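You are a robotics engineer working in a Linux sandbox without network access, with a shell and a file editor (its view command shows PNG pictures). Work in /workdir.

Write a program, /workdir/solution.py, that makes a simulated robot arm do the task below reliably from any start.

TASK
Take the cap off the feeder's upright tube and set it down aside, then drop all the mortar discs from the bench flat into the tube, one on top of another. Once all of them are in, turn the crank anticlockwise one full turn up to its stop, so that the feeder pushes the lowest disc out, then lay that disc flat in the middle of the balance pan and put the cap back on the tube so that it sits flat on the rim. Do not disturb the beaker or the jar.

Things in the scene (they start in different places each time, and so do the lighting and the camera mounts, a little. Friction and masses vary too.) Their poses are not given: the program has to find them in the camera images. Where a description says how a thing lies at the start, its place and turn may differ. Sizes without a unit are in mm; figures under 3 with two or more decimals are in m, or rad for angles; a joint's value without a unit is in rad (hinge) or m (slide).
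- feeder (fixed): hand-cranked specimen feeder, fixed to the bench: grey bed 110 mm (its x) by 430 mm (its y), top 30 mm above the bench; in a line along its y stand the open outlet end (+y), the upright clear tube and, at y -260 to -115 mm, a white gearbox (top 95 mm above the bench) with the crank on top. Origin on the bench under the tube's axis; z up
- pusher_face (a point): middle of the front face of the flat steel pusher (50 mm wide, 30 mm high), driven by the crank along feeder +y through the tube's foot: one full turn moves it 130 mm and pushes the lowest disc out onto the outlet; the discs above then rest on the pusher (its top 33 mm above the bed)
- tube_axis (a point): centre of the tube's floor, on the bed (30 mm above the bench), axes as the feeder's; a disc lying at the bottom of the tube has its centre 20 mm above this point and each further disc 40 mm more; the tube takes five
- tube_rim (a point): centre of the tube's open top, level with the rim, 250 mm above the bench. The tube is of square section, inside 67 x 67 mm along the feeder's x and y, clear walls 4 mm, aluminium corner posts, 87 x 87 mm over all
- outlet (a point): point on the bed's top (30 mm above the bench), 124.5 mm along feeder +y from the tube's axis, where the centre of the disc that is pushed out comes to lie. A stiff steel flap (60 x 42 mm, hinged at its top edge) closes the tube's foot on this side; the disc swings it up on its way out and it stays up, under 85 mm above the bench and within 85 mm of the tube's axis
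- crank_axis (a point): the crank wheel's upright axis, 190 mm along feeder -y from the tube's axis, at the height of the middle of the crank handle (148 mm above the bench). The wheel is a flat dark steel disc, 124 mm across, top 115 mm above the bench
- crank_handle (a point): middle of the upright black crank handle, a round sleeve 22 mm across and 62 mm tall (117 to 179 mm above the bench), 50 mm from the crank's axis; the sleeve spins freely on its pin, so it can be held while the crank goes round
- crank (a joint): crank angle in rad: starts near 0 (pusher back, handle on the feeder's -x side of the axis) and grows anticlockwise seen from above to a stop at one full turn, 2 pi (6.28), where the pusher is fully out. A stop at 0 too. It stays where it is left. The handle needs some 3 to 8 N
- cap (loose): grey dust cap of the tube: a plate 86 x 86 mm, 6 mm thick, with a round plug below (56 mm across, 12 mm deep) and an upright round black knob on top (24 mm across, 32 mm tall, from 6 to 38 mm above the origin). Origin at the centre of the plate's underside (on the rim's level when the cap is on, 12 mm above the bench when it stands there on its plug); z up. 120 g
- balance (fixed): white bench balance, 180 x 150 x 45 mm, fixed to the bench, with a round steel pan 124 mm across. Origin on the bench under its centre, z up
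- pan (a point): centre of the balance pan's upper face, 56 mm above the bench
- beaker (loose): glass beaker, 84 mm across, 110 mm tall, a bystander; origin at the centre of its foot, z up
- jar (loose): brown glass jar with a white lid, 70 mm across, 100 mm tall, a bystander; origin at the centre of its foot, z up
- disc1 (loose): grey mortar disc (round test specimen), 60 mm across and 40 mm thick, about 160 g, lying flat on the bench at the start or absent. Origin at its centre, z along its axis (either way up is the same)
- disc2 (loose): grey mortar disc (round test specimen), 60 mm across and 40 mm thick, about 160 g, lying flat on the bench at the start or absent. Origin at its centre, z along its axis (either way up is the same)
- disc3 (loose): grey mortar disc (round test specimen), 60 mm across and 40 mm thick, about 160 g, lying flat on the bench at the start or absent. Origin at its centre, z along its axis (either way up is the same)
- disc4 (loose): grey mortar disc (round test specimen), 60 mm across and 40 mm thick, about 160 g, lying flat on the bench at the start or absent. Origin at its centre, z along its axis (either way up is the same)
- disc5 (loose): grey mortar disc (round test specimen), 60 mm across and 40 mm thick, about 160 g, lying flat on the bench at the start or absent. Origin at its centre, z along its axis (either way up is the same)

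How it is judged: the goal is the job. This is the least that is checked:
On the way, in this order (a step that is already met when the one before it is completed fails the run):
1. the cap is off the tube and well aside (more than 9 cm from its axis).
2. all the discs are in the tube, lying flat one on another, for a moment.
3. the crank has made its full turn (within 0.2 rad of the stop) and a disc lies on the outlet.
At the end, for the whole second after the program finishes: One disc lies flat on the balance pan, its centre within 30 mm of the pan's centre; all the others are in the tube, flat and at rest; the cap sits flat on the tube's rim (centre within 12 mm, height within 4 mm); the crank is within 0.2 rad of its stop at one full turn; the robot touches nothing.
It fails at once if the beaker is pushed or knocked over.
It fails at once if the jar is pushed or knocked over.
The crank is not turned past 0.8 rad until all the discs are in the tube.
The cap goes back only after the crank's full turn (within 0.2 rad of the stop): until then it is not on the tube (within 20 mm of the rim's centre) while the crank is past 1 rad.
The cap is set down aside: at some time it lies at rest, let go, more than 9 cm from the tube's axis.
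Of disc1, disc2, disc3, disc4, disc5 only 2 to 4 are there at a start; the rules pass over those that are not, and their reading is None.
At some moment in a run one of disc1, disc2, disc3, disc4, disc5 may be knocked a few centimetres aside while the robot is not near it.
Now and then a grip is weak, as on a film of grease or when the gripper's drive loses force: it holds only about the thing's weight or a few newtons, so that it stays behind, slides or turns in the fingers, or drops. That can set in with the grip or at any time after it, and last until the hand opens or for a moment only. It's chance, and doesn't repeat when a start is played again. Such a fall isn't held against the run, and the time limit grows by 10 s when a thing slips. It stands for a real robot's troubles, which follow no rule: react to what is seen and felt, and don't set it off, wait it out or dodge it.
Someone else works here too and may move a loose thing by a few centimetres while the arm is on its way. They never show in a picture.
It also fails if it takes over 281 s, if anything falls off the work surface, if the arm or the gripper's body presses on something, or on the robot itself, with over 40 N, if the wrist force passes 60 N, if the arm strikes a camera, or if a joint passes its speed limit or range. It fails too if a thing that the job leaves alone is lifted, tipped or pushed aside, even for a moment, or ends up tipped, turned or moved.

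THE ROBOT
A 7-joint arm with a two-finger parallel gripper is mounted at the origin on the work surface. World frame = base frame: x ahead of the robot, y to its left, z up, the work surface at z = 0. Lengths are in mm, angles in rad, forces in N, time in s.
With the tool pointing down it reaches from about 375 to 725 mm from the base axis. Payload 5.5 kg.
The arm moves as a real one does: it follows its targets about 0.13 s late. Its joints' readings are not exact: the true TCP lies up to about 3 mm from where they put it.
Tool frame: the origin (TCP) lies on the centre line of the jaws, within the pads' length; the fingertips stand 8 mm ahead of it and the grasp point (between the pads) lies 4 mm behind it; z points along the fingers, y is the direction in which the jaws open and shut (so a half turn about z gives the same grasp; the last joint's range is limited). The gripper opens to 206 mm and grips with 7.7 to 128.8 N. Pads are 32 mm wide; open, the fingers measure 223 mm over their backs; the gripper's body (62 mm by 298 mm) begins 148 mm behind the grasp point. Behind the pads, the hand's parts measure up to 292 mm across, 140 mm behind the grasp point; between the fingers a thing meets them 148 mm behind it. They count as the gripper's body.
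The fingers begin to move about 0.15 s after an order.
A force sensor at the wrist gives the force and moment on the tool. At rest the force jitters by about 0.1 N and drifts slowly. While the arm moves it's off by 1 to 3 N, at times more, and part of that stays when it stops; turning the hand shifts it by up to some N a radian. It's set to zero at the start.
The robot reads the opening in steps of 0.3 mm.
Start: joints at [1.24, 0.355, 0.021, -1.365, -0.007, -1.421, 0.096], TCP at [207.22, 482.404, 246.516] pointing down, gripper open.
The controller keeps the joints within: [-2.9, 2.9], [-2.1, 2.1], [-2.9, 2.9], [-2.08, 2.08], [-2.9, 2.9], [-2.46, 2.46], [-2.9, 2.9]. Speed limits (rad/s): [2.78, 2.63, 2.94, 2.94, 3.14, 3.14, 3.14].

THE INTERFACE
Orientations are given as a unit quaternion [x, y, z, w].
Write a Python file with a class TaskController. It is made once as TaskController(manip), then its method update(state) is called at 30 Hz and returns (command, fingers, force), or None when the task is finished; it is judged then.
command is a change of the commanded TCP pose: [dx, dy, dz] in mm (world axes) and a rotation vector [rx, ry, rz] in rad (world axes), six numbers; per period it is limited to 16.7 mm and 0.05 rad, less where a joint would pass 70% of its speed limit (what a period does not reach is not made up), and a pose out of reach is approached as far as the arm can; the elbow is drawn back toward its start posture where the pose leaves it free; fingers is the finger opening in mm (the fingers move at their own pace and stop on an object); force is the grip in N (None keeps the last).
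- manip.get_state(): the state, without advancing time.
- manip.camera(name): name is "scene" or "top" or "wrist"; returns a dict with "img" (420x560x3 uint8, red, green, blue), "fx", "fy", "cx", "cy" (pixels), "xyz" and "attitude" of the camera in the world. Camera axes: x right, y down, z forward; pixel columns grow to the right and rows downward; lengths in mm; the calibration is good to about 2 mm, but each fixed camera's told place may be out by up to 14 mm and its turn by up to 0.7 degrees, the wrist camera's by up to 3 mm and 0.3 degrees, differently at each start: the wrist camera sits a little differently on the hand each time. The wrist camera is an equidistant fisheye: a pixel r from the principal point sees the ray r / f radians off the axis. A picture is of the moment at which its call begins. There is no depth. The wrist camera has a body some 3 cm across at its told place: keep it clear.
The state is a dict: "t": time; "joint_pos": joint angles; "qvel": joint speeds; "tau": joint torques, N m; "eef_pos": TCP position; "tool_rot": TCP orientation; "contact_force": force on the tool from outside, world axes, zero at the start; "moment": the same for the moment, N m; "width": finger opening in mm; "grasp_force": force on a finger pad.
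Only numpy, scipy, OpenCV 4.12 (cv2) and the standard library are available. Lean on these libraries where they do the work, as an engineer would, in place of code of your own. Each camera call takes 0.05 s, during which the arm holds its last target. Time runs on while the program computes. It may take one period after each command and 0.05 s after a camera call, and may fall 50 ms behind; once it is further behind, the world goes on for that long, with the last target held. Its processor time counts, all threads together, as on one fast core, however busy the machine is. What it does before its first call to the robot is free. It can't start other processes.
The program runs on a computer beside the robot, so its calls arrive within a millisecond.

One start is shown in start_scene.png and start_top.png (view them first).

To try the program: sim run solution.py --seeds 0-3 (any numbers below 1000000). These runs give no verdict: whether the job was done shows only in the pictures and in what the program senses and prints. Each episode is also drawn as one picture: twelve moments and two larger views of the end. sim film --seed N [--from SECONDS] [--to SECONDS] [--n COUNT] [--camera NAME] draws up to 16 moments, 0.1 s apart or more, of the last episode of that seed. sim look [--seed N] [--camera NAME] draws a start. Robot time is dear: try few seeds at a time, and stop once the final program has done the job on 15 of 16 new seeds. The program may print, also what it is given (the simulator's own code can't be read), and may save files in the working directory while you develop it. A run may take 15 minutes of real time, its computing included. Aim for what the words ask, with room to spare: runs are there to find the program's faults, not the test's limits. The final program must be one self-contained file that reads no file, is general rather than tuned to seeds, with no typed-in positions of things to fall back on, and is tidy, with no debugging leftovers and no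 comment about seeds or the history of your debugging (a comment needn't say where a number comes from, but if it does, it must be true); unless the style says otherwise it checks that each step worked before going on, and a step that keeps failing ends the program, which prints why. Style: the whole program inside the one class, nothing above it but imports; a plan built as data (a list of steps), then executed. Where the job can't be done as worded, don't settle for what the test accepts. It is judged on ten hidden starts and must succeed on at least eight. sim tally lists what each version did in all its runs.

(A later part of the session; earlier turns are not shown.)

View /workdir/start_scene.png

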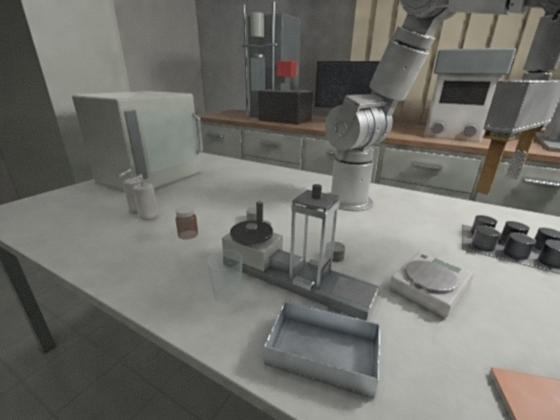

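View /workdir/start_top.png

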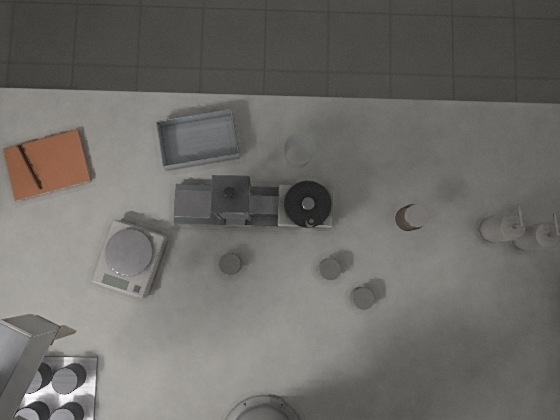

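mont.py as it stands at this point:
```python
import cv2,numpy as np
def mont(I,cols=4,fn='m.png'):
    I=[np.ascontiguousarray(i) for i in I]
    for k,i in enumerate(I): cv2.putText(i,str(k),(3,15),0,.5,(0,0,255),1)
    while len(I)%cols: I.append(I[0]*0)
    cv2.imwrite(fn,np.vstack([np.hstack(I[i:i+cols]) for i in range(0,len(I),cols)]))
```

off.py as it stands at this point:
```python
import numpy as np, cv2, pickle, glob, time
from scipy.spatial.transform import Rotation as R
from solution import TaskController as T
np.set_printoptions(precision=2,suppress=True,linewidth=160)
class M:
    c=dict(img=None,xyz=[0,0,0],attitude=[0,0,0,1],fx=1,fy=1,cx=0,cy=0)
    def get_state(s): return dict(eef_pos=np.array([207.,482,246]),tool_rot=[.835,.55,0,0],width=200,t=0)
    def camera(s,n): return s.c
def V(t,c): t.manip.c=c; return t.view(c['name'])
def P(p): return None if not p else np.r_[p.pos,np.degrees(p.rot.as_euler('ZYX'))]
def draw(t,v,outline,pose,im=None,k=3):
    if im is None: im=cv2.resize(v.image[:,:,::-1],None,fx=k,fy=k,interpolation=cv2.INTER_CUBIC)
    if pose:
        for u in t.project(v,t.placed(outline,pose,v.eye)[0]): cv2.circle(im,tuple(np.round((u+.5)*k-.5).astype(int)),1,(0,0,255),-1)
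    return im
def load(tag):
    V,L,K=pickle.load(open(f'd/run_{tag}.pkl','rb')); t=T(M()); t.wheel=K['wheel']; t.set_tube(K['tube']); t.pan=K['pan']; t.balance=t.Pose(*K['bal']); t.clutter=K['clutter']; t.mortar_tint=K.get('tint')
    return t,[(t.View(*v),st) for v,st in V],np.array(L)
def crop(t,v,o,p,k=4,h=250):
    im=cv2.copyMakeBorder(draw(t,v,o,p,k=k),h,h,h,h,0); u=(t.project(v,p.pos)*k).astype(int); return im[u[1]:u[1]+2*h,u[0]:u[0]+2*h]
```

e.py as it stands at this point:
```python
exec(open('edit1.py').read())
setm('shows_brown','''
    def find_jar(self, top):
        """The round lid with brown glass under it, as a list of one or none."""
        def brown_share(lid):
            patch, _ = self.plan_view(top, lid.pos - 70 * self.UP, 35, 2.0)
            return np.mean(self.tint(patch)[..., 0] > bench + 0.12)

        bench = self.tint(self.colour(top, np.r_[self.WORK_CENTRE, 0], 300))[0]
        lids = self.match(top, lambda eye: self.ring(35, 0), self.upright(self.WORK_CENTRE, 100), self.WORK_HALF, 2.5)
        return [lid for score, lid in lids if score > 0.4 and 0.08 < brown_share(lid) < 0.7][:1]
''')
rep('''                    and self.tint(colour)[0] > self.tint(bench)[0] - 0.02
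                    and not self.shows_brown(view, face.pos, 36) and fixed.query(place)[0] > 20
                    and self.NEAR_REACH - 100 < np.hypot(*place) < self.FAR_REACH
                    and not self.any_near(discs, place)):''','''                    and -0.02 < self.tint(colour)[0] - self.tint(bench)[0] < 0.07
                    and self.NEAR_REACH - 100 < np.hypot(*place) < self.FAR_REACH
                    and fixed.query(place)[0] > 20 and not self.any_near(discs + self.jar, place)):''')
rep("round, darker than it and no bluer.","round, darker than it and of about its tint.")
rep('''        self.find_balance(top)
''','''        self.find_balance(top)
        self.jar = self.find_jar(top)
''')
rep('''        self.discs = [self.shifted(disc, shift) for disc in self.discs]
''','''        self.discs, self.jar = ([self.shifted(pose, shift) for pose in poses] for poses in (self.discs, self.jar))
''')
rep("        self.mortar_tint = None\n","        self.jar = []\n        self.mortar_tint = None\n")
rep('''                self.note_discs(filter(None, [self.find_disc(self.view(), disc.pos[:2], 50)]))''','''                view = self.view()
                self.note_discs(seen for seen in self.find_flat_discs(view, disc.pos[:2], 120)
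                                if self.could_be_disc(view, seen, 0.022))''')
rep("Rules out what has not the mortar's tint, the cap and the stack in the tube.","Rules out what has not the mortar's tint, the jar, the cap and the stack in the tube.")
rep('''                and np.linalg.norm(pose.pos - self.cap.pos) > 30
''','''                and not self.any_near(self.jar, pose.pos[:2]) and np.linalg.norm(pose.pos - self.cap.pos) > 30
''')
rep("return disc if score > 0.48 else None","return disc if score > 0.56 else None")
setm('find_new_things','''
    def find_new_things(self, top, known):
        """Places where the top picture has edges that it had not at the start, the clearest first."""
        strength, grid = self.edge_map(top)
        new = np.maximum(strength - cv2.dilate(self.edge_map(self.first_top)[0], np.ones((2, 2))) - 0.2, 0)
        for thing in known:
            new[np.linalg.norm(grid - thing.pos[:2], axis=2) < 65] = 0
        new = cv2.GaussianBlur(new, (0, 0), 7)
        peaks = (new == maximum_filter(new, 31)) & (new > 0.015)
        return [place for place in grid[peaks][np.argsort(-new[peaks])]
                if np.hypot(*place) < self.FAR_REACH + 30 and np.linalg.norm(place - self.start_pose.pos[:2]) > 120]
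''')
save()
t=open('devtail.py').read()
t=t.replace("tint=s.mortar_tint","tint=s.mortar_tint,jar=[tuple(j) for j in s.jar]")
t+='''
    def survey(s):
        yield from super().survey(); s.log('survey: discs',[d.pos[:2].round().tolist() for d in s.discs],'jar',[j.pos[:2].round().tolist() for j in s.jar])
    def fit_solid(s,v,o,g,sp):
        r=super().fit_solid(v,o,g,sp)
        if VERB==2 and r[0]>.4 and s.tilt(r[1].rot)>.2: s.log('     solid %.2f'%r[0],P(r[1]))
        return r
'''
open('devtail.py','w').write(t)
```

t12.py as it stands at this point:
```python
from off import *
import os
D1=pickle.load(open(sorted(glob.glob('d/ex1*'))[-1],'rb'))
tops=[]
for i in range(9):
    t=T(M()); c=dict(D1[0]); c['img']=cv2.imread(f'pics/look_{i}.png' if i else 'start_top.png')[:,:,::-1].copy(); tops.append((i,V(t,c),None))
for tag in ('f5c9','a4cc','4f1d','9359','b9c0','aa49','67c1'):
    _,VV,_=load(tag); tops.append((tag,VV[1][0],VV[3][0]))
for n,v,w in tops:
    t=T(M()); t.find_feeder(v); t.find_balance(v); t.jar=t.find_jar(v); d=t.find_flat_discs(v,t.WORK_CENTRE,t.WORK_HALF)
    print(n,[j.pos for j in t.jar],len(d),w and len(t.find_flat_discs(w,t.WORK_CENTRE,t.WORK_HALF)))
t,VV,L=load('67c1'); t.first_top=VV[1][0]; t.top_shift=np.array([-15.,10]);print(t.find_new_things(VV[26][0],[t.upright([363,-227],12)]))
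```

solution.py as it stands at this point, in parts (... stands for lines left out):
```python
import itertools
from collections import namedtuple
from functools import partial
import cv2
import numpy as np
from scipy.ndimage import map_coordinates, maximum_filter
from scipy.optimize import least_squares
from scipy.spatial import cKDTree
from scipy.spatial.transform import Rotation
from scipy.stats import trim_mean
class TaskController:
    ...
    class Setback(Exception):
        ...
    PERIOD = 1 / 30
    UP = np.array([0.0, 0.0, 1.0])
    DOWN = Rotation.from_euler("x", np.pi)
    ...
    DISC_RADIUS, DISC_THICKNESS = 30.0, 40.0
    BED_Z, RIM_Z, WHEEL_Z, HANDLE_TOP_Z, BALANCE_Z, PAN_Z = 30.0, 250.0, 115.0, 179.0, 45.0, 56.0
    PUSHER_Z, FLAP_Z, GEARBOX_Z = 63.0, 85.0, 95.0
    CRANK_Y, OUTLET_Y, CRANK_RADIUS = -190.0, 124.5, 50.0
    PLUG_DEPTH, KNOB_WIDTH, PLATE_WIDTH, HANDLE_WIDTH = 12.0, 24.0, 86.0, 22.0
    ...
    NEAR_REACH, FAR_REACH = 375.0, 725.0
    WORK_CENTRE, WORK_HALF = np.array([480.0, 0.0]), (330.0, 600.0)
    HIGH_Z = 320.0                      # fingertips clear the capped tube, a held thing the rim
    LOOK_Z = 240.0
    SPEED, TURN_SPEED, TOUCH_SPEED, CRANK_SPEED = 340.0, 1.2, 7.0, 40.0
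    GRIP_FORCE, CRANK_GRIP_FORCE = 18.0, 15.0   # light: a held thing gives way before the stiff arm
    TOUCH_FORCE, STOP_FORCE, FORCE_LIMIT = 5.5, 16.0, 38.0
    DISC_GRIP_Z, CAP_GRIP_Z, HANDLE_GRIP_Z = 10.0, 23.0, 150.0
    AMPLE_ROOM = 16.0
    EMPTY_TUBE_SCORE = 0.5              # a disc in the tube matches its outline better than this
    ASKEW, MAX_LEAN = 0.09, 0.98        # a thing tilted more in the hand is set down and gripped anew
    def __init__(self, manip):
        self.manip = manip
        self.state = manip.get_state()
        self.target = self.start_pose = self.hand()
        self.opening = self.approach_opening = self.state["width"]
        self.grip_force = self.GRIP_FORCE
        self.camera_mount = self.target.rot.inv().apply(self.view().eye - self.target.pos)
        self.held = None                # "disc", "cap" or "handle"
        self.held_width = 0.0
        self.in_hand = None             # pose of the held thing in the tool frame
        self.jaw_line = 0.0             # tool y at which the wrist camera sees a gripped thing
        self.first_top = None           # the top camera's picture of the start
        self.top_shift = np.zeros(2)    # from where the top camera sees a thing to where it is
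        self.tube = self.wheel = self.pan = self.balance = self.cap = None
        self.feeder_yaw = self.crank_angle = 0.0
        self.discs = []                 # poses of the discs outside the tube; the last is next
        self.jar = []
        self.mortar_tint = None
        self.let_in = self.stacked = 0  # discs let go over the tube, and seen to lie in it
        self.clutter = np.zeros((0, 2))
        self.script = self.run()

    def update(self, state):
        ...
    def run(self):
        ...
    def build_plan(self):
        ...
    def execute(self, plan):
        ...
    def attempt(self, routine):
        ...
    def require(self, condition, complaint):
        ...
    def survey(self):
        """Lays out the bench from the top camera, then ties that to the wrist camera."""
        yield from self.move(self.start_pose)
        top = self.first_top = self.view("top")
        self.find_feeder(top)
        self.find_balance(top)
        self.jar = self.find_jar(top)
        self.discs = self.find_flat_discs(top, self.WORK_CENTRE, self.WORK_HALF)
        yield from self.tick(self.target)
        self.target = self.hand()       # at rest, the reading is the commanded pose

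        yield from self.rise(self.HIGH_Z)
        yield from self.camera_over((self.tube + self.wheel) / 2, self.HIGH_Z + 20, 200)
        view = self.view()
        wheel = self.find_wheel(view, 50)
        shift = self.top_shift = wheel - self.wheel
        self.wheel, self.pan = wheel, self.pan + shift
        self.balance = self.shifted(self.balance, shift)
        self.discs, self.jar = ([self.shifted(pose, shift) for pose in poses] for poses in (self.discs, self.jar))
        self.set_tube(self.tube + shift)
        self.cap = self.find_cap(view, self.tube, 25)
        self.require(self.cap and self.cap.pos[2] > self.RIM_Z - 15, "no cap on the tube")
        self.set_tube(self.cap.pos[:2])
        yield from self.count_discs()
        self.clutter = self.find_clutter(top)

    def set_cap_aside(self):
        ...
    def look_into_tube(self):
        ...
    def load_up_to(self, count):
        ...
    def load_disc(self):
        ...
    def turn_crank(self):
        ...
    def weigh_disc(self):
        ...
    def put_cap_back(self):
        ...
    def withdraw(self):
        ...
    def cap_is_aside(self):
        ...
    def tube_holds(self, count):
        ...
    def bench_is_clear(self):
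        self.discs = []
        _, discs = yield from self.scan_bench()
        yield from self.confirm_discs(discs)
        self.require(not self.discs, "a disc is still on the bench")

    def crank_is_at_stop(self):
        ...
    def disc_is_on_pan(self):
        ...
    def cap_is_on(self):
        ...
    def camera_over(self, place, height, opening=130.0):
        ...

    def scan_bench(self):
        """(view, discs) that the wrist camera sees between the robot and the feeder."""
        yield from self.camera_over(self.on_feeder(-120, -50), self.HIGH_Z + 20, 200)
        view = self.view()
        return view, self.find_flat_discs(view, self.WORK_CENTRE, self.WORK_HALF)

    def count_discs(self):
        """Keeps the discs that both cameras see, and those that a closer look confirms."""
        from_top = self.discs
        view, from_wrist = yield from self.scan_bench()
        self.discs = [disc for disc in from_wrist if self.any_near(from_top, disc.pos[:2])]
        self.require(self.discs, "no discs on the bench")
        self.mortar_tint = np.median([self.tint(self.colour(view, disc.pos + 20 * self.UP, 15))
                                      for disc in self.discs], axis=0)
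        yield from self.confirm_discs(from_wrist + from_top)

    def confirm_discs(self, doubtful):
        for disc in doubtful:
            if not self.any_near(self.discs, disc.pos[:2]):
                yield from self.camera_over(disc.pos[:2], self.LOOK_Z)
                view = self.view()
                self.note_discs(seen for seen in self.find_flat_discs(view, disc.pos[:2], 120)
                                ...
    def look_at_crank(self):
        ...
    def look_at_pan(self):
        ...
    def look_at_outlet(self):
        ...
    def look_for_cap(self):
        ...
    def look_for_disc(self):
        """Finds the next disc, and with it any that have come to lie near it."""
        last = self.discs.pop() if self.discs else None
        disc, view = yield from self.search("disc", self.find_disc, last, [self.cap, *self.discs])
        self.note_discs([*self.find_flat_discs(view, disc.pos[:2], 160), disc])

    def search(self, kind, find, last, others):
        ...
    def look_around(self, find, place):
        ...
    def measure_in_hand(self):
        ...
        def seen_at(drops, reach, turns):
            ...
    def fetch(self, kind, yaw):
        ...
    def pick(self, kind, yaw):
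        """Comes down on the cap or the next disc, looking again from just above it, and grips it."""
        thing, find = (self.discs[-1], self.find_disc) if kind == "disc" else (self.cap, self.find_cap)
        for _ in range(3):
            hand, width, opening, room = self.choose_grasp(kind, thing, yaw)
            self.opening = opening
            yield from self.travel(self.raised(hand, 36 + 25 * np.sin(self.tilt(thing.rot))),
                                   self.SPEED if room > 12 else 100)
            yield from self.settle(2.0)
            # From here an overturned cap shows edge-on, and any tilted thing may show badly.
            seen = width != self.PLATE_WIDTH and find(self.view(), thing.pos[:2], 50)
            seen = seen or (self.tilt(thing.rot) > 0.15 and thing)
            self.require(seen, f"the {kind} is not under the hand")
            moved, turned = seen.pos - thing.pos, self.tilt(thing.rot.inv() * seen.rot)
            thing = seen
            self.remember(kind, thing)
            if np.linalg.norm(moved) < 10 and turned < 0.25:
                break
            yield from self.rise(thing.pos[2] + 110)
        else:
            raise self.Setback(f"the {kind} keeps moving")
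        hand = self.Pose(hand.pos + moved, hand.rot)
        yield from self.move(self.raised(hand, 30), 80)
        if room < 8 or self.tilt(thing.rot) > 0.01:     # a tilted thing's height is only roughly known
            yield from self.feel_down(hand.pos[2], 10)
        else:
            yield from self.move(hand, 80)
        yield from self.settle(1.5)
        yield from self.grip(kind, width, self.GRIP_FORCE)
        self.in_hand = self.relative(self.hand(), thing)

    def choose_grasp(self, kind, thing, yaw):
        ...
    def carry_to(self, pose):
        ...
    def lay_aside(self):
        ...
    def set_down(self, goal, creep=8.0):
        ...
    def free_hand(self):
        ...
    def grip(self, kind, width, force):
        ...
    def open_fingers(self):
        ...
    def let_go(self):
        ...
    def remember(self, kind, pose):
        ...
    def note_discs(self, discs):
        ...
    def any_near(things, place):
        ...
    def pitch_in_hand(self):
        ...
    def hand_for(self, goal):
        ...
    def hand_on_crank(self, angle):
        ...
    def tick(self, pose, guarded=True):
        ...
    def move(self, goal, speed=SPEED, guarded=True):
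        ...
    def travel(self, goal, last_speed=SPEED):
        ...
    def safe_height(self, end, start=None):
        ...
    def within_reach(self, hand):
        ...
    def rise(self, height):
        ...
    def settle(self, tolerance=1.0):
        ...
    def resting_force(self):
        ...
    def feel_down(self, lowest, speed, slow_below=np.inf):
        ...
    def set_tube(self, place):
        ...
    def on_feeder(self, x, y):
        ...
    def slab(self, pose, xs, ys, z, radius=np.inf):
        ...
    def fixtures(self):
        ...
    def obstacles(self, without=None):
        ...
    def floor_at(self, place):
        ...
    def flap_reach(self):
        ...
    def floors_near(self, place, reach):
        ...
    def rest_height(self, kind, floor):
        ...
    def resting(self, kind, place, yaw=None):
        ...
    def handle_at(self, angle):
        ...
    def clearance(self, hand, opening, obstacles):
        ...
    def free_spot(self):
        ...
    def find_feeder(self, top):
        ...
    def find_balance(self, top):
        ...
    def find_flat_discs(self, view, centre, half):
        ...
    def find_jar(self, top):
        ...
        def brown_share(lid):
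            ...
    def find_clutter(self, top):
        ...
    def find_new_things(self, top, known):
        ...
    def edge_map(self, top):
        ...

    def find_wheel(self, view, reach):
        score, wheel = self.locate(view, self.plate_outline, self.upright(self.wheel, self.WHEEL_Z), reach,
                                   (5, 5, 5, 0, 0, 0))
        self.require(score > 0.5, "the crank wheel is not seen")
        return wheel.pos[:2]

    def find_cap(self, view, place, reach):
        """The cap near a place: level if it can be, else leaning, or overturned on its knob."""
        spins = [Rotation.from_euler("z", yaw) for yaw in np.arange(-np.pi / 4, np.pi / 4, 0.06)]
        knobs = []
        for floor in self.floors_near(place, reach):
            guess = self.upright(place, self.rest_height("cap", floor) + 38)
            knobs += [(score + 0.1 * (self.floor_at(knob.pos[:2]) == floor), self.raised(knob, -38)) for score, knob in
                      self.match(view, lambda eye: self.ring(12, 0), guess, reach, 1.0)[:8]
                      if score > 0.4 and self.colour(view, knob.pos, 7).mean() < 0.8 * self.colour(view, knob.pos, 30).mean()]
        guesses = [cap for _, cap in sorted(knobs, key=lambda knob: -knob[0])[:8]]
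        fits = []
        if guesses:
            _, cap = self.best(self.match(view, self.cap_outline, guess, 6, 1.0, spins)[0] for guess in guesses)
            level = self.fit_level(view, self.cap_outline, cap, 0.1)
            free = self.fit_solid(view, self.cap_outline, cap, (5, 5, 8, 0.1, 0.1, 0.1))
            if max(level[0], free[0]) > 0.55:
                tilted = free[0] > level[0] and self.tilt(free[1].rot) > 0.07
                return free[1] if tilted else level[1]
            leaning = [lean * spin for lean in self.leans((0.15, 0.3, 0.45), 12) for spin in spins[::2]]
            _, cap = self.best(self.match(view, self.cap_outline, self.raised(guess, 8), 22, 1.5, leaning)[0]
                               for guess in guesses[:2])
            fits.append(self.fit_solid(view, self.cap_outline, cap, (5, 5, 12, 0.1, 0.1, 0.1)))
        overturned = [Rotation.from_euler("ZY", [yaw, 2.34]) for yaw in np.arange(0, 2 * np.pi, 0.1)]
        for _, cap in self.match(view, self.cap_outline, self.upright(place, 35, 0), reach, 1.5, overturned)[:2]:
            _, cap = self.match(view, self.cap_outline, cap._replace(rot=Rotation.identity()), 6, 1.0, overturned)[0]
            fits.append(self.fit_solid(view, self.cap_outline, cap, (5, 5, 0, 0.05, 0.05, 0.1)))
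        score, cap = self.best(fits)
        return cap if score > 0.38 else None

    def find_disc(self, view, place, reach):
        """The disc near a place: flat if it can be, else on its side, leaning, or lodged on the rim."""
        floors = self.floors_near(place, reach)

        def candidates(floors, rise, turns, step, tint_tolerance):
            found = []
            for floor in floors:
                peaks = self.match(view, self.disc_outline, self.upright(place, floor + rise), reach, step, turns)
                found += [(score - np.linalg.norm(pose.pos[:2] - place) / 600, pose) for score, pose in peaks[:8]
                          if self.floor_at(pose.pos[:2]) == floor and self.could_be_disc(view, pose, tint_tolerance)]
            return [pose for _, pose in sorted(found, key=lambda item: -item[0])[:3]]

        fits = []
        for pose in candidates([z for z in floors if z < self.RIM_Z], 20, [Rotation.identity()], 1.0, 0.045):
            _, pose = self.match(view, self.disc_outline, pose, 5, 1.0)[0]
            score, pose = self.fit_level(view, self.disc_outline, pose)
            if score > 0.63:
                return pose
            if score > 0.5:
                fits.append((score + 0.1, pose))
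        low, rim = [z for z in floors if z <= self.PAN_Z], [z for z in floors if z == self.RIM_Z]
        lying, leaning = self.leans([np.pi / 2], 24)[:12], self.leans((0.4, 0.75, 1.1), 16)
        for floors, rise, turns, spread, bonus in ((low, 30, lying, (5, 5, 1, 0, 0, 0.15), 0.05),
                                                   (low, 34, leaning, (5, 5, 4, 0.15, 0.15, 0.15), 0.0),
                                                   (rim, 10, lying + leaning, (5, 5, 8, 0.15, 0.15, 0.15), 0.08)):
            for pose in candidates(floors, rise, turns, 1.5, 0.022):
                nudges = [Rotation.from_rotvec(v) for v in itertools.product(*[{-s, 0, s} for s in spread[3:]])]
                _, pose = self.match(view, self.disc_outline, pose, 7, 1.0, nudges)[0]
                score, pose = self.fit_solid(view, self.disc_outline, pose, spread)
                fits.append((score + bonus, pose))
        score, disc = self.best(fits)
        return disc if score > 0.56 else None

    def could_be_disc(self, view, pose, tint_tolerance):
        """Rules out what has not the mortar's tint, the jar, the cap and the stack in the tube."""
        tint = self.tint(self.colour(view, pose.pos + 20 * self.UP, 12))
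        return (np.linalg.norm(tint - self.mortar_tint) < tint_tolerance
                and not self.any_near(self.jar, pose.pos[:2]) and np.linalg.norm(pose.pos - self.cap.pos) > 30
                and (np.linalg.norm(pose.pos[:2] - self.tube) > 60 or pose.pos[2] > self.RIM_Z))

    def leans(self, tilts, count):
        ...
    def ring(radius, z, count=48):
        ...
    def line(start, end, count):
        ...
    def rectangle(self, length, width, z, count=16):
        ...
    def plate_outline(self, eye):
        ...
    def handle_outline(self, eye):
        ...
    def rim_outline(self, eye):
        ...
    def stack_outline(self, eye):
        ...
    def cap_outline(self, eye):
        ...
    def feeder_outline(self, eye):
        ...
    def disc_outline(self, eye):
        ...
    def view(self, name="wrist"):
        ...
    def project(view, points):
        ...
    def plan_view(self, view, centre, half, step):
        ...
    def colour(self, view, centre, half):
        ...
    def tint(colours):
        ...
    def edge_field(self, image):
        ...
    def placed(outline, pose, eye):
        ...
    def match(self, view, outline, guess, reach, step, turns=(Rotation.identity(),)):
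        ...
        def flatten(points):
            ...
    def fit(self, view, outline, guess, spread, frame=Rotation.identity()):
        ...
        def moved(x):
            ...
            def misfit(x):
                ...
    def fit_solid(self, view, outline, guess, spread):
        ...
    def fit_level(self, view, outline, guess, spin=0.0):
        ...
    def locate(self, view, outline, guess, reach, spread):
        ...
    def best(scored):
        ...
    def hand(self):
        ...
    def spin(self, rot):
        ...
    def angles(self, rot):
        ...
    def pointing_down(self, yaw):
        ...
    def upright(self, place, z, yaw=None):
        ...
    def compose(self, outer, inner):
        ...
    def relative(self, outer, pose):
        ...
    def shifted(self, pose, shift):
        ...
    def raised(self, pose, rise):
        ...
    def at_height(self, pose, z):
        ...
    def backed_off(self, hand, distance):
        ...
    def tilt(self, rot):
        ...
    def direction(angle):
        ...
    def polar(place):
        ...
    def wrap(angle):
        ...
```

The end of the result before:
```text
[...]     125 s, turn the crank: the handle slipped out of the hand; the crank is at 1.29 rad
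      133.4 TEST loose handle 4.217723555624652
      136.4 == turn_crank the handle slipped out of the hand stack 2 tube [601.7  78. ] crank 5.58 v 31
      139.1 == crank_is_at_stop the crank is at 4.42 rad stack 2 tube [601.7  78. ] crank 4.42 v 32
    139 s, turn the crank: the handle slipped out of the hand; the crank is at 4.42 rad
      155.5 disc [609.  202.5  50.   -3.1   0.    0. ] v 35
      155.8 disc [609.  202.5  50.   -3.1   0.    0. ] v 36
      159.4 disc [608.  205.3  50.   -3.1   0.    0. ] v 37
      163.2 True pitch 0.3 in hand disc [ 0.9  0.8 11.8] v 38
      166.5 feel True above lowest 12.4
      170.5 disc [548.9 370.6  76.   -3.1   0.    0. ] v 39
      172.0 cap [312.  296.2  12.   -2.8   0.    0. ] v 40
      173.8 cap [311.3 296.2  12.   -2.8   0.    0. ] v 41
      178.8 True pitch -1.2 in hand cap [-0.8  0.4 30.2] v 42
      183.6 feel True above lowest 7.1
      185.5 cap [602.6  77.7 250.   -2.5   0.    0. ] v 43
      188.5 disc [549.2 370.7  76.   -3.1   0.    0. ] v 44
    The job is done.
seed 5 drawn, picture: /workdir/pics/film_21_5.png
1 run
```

```bash
cd /workdir; sed -i "s/t.mortar_tint=K.get('tint')/t.mortar_tint=K.get('tint'); t.jar=[t.Pose(*j) for j in K.get('jar',[])]/" off.py; cat > t13.py <<'E'
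from off import *
from mont import mont
t,VV,L=load('8aec'); I=[]
for i in (5,8,11):
    v=VV[i][0]; print([(round(s,2),k.pos[:2].round(),round(t.colour(v,k.pos,7).mean()/t.colour(v,k.pos,30).mean(),2)) for s,k in t.match(v,lambda e:t.ring(12,0),t.upright(t.tube,288),50,1.)[:3]])
    spins=[R.from_euler('z',y) for y in np.arange(-.78,.78,.06)]
    c=t.match(v,t.cap_outline,t.upright(t.tube,250),6,1.,spins)[0]; print(c[0],t.fit_level(v,t.cap_outline,c[1],.1)[0])
I.append(cv2.resize(VV[5][0].image[60:300,130:450,::-1],(560,420))); I.append(VV[1][0].image[:,:,::-1])
for tag in ('8aec','9359','4f1d'):
    t,VV,L=load(tag); top=VV[1][0]; t.find_feeder(top); t.find_balance(top)
    if tag!='8aec': I+= [top.image[:,:,::-1],VV[3][0].image[:,:,::-1]]
    for v in (top,VV[3][0]):
        b=t.colour(v,np.r_[480,0,0],330); print(tag)
        for s,f in t.match(v,lambda e:t.ring(30,0),t.upright(t.WORK_CENTRE,40),t.WORK_HALF,2.)[:14]:
            if f.pos[0]<500 and abs(f.pos[1])<300:
                c=t.colour(v,f.pos,18); s2,d=t.match(v,t.disc_outline,t.upright(f.pos[:2],20),6,1.5)[0]; print('  %.2f'%s,f.pos[:2],'%.2f %.3f'%(c.mean()/b.mean(),t.tint(c)[0]-t.tint(b)[0]),'%.2f %.2f'%(s2,t.fit_solid(v,t.disc_outline,d,(5,5,3,0,0,0))[0]))
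    bench=t.tint(t.colour(top,np.r_[480,0,0],300))[0]
    for s,l in t.match(top,lambda e:t.ring(35,0),t.upright(t.WORK_CENTRE,100),t.WORK_HALF,2.5):
        sh=np.mean(t.tint(t.plan_view(top,l.pos-[0,0,70],35,2.)[0])[...,0]>bench+.12)
        if sh>.02: print('   lid %.2f'%s,l.pos,'%.2f'%sh,t.colour(top,l.pos,20))
mont(I,3)
E
python3 t13.py | sed 's/np.float64//g;s/array//g'
```

View /workdir/m.png

```text
[(0.7, ([602.,  78.]), (0.51)), (0.54, ([603.,  73.]), (0.53)), (0.46, ([619.,  30.]), (0.74))]
0.5388591170310975 0.4977242827415466
[(0.77, ([603.,  78.]), (0.52)), (0.5, ([619.,  30.]), (0.74)), (0.47, ([585.,  37.]), (1.09))]
0.569011676311493 0.5379534840583802
[(0.66, ([603.,  78.]), (0.52)), (0.45, ([580.,  38.]), (1.06)), (0.44, ([585.,  39.]), (1.08))]
0.5575676441192627 0.5489673495292664
8aec
  0.84 [422.  78.] 0.67 0.031 0.83 0.78
  0.62 [ 438. -152.] 0.51 0.033 0.61 0.37
  0.49 [392.  50.] 0.66 0.009 0.52 0.21
8aec
  0.87 [428.  74.] 0.76 0.036 0.86 0.82
  0.74 [ 440. -160.] 0.58 0.038 0.73 0.51
  0.54 [404.  44.] 0.69 0.013 0.41 0.15
  0.49 [ 432. -142.] 0.51 0.040 0.37 0.23
   lid 0.42 [687.5 505.  100. ] 0.62 [139.05  92.62  76.36]
   lid 0.36 [757.5 520.  100. ] 0.71 [145.73 101.65  86.57]
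9359
  0.84 [466.  -2.] 0.69 0.038 0.83 0.83
  0.55 [446. -34.] 0.67 0.009 0.52 0.26
  0.53 [ 436. -182.] 0.64 0.038 0.51 0.49
9359
  0.86 [452. -16.] 0.78 0.045 0.88 0.88
  0.62 [ 428. -196.] 0.72 0.046 0.67 0.66
  0.51 [434. -50.] 0.77 0.012 0.48 0.30
  0.46 [ 412. -218.] 0.74 0.025 0.33 0.18
   lid 0.38 [270. 515. 100.] 0.08 [118.19 116.9  115.1 ]
   lid 0.38 [777.5 542.5 100. ] 0.75 [158.08 131.09 120.78]
   lid 0.35 [682.5 570.  100. ] 0.75 [141.13 106.4   92.04]
   lid 0.34 [695. 510. 100.] 0.42 [148.85 119.57 108.18]
   lid 0.33 [680. 585. 100.] 0.77 [139.52 104.08  89.49]
4f1d
  0.78 [420. 200.] 0.85 0.034 0.78 0.76
  0.64 [418.  88.] 0.83 0.031 0.65 0.60
  0.61 [ 422. -116.] 0.64 0.033 0.53 0.15
  0.48 [ 428. -108.] 0.63 0.032 0.45 0.22
  0.47 [376. 172.] 0.69 0.012 0.43 0.26
4f1d
  0.79 [414. 192.] 0.92 0.035 0.78 0.76
  0.76 [ 416. -132.] 0.72 0.037 0.79 0.65
  0.59 [416.  76.] 0.88 0.037 0.58 0.48
  0.48 [376. 158.] 0.72 0.014 0.38 0.13
   lid 0.71 [ 655. -370.  100.] 0.30 [133.62 131.82 129.09]
   lid 0.58 [ 647.5 -352.5  100. ] 0.29 [119.21 115.7  112.29]
   lid 0.35 [270.  512.5 100. ] 0.10 [109.98 107.16 100.67]
```

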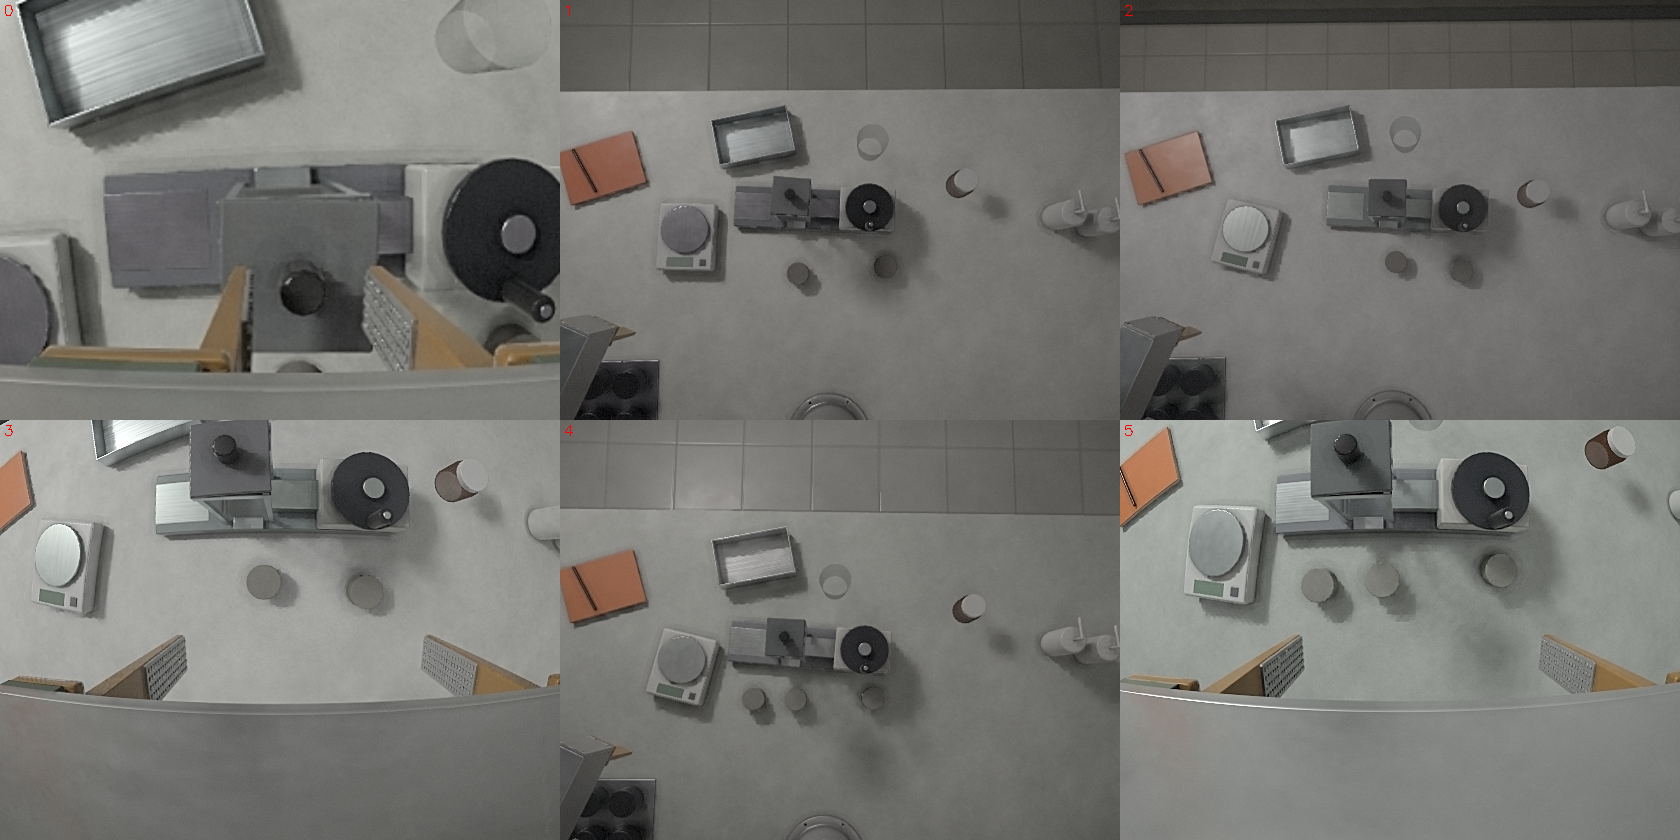

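```bash
cd /workdir; cat > t14.py <<'E'
from off import *
import os
from scipy.spatial import cKDTree
for tag in ('f5c9','a4cc','4f1d','9359','b9c0','8aec','aeb0'):
  t,VV,L=load(tag); fx=cKDTree(t.fixtures()[:,:2]); out=[]
  for i,(v,st) in enumerate(VV):
    if v.fisheye and abs(v.eye[2]-488)<45 and fx.query(v.eye[:2])[0]>25 and st['t']<120:
        r=[]
        for s,p in t.match(v,t.disc_outline,t.upright(v.eye[:2],20),100,1.)[:25]:
            if fx.query(p.pos[:2])[0]>20 and not t.any_near([x[1] for x in r],p.pos[:2]) and len(r)<3:
                s,p=t.fit_level(v,t.disc_outline,t.match(v,t.disc_outline,p,5,1.)[0][1]); r.append((s,p,np.linalg.norm(t.tint(t.colour(v,p.pos+[0,0,20],12))-t.mortar_tint)))
        out+=['%.2f/%.3f'%(s,d) for s,p,d in r if s>.38]
  print(tag,' '.join(sorted(out)))
E
python3 t14.py
```

```text
f5c9 0.39/0.011 0.40/0.086 0.41/0.052 0.42/0.083 0.46/0.020 0.50/0.051 0.83/0.002 0.89/0.001 0.89/0.001
a4cc 0.45/0.079 0.48/0.099 0.77/0.001 0.83/0.001 0.90/0.001
4f1d 0.41/0.079 0.51/0.109 0.52/0.107 0.58/0.000 0.61/0.001 0.63/0.001 0.64/0.001 0.68/0.001 0.84/0.002
9359 0.40/0.117 0.44/0.048 0.68/0.001 0.81/0.002 0.85/0.000
b9c0 0.39/0.014 0.44/0.013 0.44/0.100 0.47/0.097 0.76/0.003 0.83/0.002 0.84/0.002 0.85/0.001 0.88/0.001 0.88/0.003
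8aec 0.39/0.109 0.44/0.001 0.46/0.111 0.68/0.004 0.86/0.000 0.90/0.001
aeb0 0.43/0.014 0.43/0.101 0.48/0.098 0.76/0.001 0.80/0.002 0.82/0.002 0.83/0.002 0.86/0.001 0.86/0.001 0.87/0.002
```

```bash
cd /workdir; cat > e.py <<'EOF'
exec(open('edit1.py').read())
setm('find_jar','''
    def find_jar(self, top):
        """Where small patches of brown glass show beside a lid."""
        image, grid = self.plan_view(top, np.r_[self.WORK_CENTRE, 50], self.WORK_HALF, 3.0)
        redness = cv2.blur(self.tint(image)[..., 0], (3, 3))
        _, labels, stats, _ = cv2.connectedComponentsWithStats(np.uint8(redness > np.median(redness) + 0.12))
        places = [grid[labels == label].mean(axis=0) for label, area in enumerate(stats[:, cv2.CC_STAT_AREA])
                  if 15 < area < 450]
        # The glass shows on the side that faces the camera.
        return [self.upright(place + 22 * self.direction(self.polar(place - top.eye[:2])[0]), 50) for place in places]
''')
setm('find_flat_discs','''
    def disc_candidates(self, view, centre, half):
        """What might be discs flat on the open bench: round, no brighter than it and of about its tint."""
        fixed = cKDTree(self.fixtures()[:, :2])
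        bench = self.colour(view, np.r_[centre, 0], np.min(half))
        top_face = lambda eye: self.ring(self.DISC_RADIUS, 0)
        discs = []
        for score, face in self.match(view, top_face, self.upright(centre, self.DISC_THICKNESS), half, 2.0):
            place, colour = face.pos[:2], self.colour(view, face.pos, 18)
            if (score > 0.42 and 0.4 < colour.mean() / bench.mean() < 1.0
                    and -0.02 < self.tint(colour)[0] - self.tint(bench)[0] < 0.08
                    and self.NEAR_REACH - 100 < np.hypot(*place) < self.FAR_REACH
                    and fixed.query(place)[0] > 20 and not self.any_near(discs + self.jar, place)):
                score, disc = self.match(view, self.disc_outline, self.resting("disc", place), 6, 1.5)[0]
                if score > 0.44:
                    discs.append(disc)
        return discs

    def tint_error(self, view, disc):
        return np.linalg.norm(self.tint(self.colour(view, disc.pos + 20 * self.UP, 12)) - self.mortar_tint)

    def clear_discs(self, view, candidates):
        """Those candidates that have both a disc's outline and the mortar's tint."""
        fits = [self.fit_level(view, self.disc_outline, disc) for disc in candidates]
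        return [disc for score, disc in fits if score - 6 * self.tint_error(view, disc) > 0.5]
''')
rep("self.discs = self.find_flat_discs(top,","self.discs = self.disc_candidates(top,")
rep('''        """(view, discs) that the wrist camera sees between the robot and the feeder."""''','''        """The wrist camera's view of the bench between the robot and the feeder, and its disc candidates."""''')
rep("return view, self.find_flat_discs(view,","return view, self.disc_candidates(view,")
setm('count_discs','''
    def count_discs(self):
        """Learns the mortar's tint from the clearest disc that both cameras see, then finds them all."""
        from_top = self.discs
        view, from_wrist = yield from self.scan_bench()
        clearest = next((disc for disc in from_wrist if self.any_near(from_top, disc.pos[:2])), None)
        self.require(clearest, "no discs on the bench")
        self.mortar_tint = self.tint(self.colour(view, clearest.pos + 20 * self.UP, 15))
        yield from self.list_discs(view, from_wrist, from_top)
        self.require(self.discs, "no discs on the bench")
''')
setm('confirm_discs','''
    def list_discs(self, view, candidates, other_candidates=()):
        """Lists the clear discs of a view, and takes a closer look at each doubtful one."""
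        self.discs = self.clear_discs(view, candidates)
        looked_at = []
        for disc in [*other_candidates, *(disc for disc in candidates if self.tint_error(view, disc) < 0.012)]:
            if not self.any_near(self.discs + looked_at, disc.pos[:2]):
                looked_at.append(disc)
                yield from self.camera_over(disc.pos[:2], self.LOOK_Z)
                self.note_discs_around(self.view(), disc.pos[:2])
''')
rep('''        self.discs = []
        _, discs = yield from self.scan_bench()
        yield from self.confirm_discs(discs)
''','''        view, candidates = yield from self.scan_bench()
        yield from self.list_discs(view, candidates)
''')
rep('''        self.note_discs([*self.find_flat_discs(view, disc.pos[:2], 160), disc])
''','''        self.note_discs_around(view, disc.pos[:2])
        self.note_disc(disc)
''')
setm('note_discs','''
    def note_disc(self, disc):
        self.discs = [old for old in self.discs if not self.any_near([old], disc.pos[:2])] + [disc]

    def note_discs_around(self, view, place):
        for disc in self.clear_discs(view, self.disc_candidates(view, place, 160)):
            self.note_disc(disc)
''')
rep('''        tint = self.tint(self.colour(view, pose.pos + 20 * self.UP, 12))
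        return (np.linalg.norm(tint - self.mortar_tint) < tint_tolerance
''','''        return (self.tint_error(view, pose) < tint_tolerance
''')
rep("def find_cap(self, view, place, reach):","def find_cap(self, view, place, reach, least=0.53):")
rep("if max(level[0], free[0]) > 0.55:","if max(level[0], free[0]) > least:")
rep("def find_disc(self, view, place, reach):","def find_disc(self, view, place, reach, least=0.53):")
rep('''            if score > 0.5:
                fits.append((score + 0.1, pose))''','''            if score > least - 0.03:
                fits.append((score + 0.15, pose))''')
rep("and find(self.view(), thing.pos[:2], 50)","and find(self.view(), thing.pos[:2], 50, 0.42)")
rep("            # From here an overturned cap shows edge-on, and any tilted thing may show badly.\n","            # The fingers hide and shade part of it now, and a tilted thing may not show at all.\n")
save()
EOF
python3 e.py; cat > t12.py <<'E'
from off import *
import os
D1=pickle.load(open(sorted(glob.glob('d/ex1*'))[-1],'rb'))
tops=[]
for i in range(9):
    t=T(M()); c=dict(D1[0]); c['img']=cv2.imread(f'pics/look_{i}.png' if i else 'start_top.png')[:,:,::-1].copy(); tops.append((i,V(t,c),None))
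for tag in ('f5c9','a4cc','4f1d','9359','b9c0','aa49','67c1','8aec'):
    _,VV,_=load(tag); tops.append((tag,VV[1][0],VV[3][0]))
for n,v,w in tops:
    t=T(M()); t.find_feeder(v); t.find_balance(v); t.jar=t.find_jar(v); d=t.disc_candidates(v,t.WORK_CENTRE,t.WORK_HALF)
    print(n,[j.pos[:2].round() for j in t.jar],[x.pos[:2].round() for x in d])
    if w:
        c=t.disc_candidates(w,t.WORK_CENTRE,t.WORK_HALF); t.mortar_tint=t.tint(t.colour(w,c[0].pos+[0,0,20],15))
        print('      ',[(x.pos[:2].round(),round(t.fit_level(w,t.disc_outline,x)[0],2),round(float(t.tint_error(w,x)),3)) for x in c])
E
python3 t12.py | sed 's/array//g'
```

```text
0 [([ 563., -358.])] [([454., 124.]), ([ 436., -143.]), ([ 356., -222.])]
1 [([ 613., -360.]), ([265., 601.])] [([438.,  36.]), ([ 372., -196.])]
2 [([ 579., -387.]), ([263., 576.])] [([396., 210.]), ([ 457., -222.]), ([408., -52.]), ([428.,  86.])]
3 [([ 643., -390.])] [([416., 229.]), ([418., 102.]), ([432., -10.])]
4 [([ 624., -416.])] [([440.,  56.]), ([428., 181.]), ([434., -50.]), ([420., 132.])]
5 [([ 564., -412.])] [([390., 190.]), ([ 388., -110.]), ([ 350., -274.]), ([458.,  16.])]
6 [([276., 585.])] [([428., 104.]), ([ 438., -127.])]
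7 [([ 572., -383.]), ([264., 613.])] [([420., 242.]), ([402., -72.]), ([468.,  80.])]
8 [([ 557., -424.])] [([452.,  78.]), ([ 388., -186.])]
f5c9 [([ 617., -418.]), ([265., 564.])] [([480.,   4.]), ([488., 138.]), ([ 400., -244.])]
       [(([484., 134.]), 0.82, 0.0), (([476.,   2.]), 0.77, 0.005), (([ 400., -252.]), 0.63, 0.006)]
a4cc [([ 562., -417.]), ([252., 558.])] [([438., 158.]), ([ 338., -240.])]
       [(([448., 154.]), 0.86, 0.001), (([ 350., -244.]), 0.81, 0.002)]
4f1d [([ 660., -369.]), ([274., 565.])] [([418., 203.]), ([415.,  92.]), ([ 422., -118.])]
       [(([412., 189.]), 0.76, 0.001), (([ 418., -130.]), 0.8, 0.002), (([414.,  76.]), 0.5, 0.002)]
9359 [([279., 569.])] [([468.,  -2.]), ([ 436., -182.])]
       [(([452., -18.]), 0.88, 0.001), (([ 428., -196.]), 0.69, 0.0)]
b9c0 [([ 578., -387.]), ([263., 576.])] [([396., 210.]), ([ 456., -222.]), ([410., -52.]), ([434.,  86.])]
       [(([402., 188.]), 0.84, 0.002), (([ 466., -244.]), 0.76, 0.005), (([436.,  68.]), 0.69, 0.003), (([414., -73.]), 0.55, 0.003)]
aa49 [([ 581., -414.])] [([ 396., -118.]), ([390., 184.]), ([460.,  10.]), ([ 362., -282.])]
       [(([392., 178.]), 0.86, 0.0), (([468.,   4.]), 0.82, 0.003), (([ 406., -124.]), 0.68, 0.002), (([ 372., -296.]), 0.8, 0.001)]
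67c1 [([ 628., -424.])] [([422.,  44.]), ([408., 170.]), ([420., -62.])]
       [(([402., 174.]), 0.77, 0.0), (([418.,  52.]), 0.76, 0.003), (([417., -54.]), 0.75, 0.002)]
8aec [([276., 553.])] [([426.,  81.]), ([ 436., -152.])]
       [(([426.,  76.]), 0.82, 0.001), (([ 440., -160.]), 0.7, 0.001)]
```

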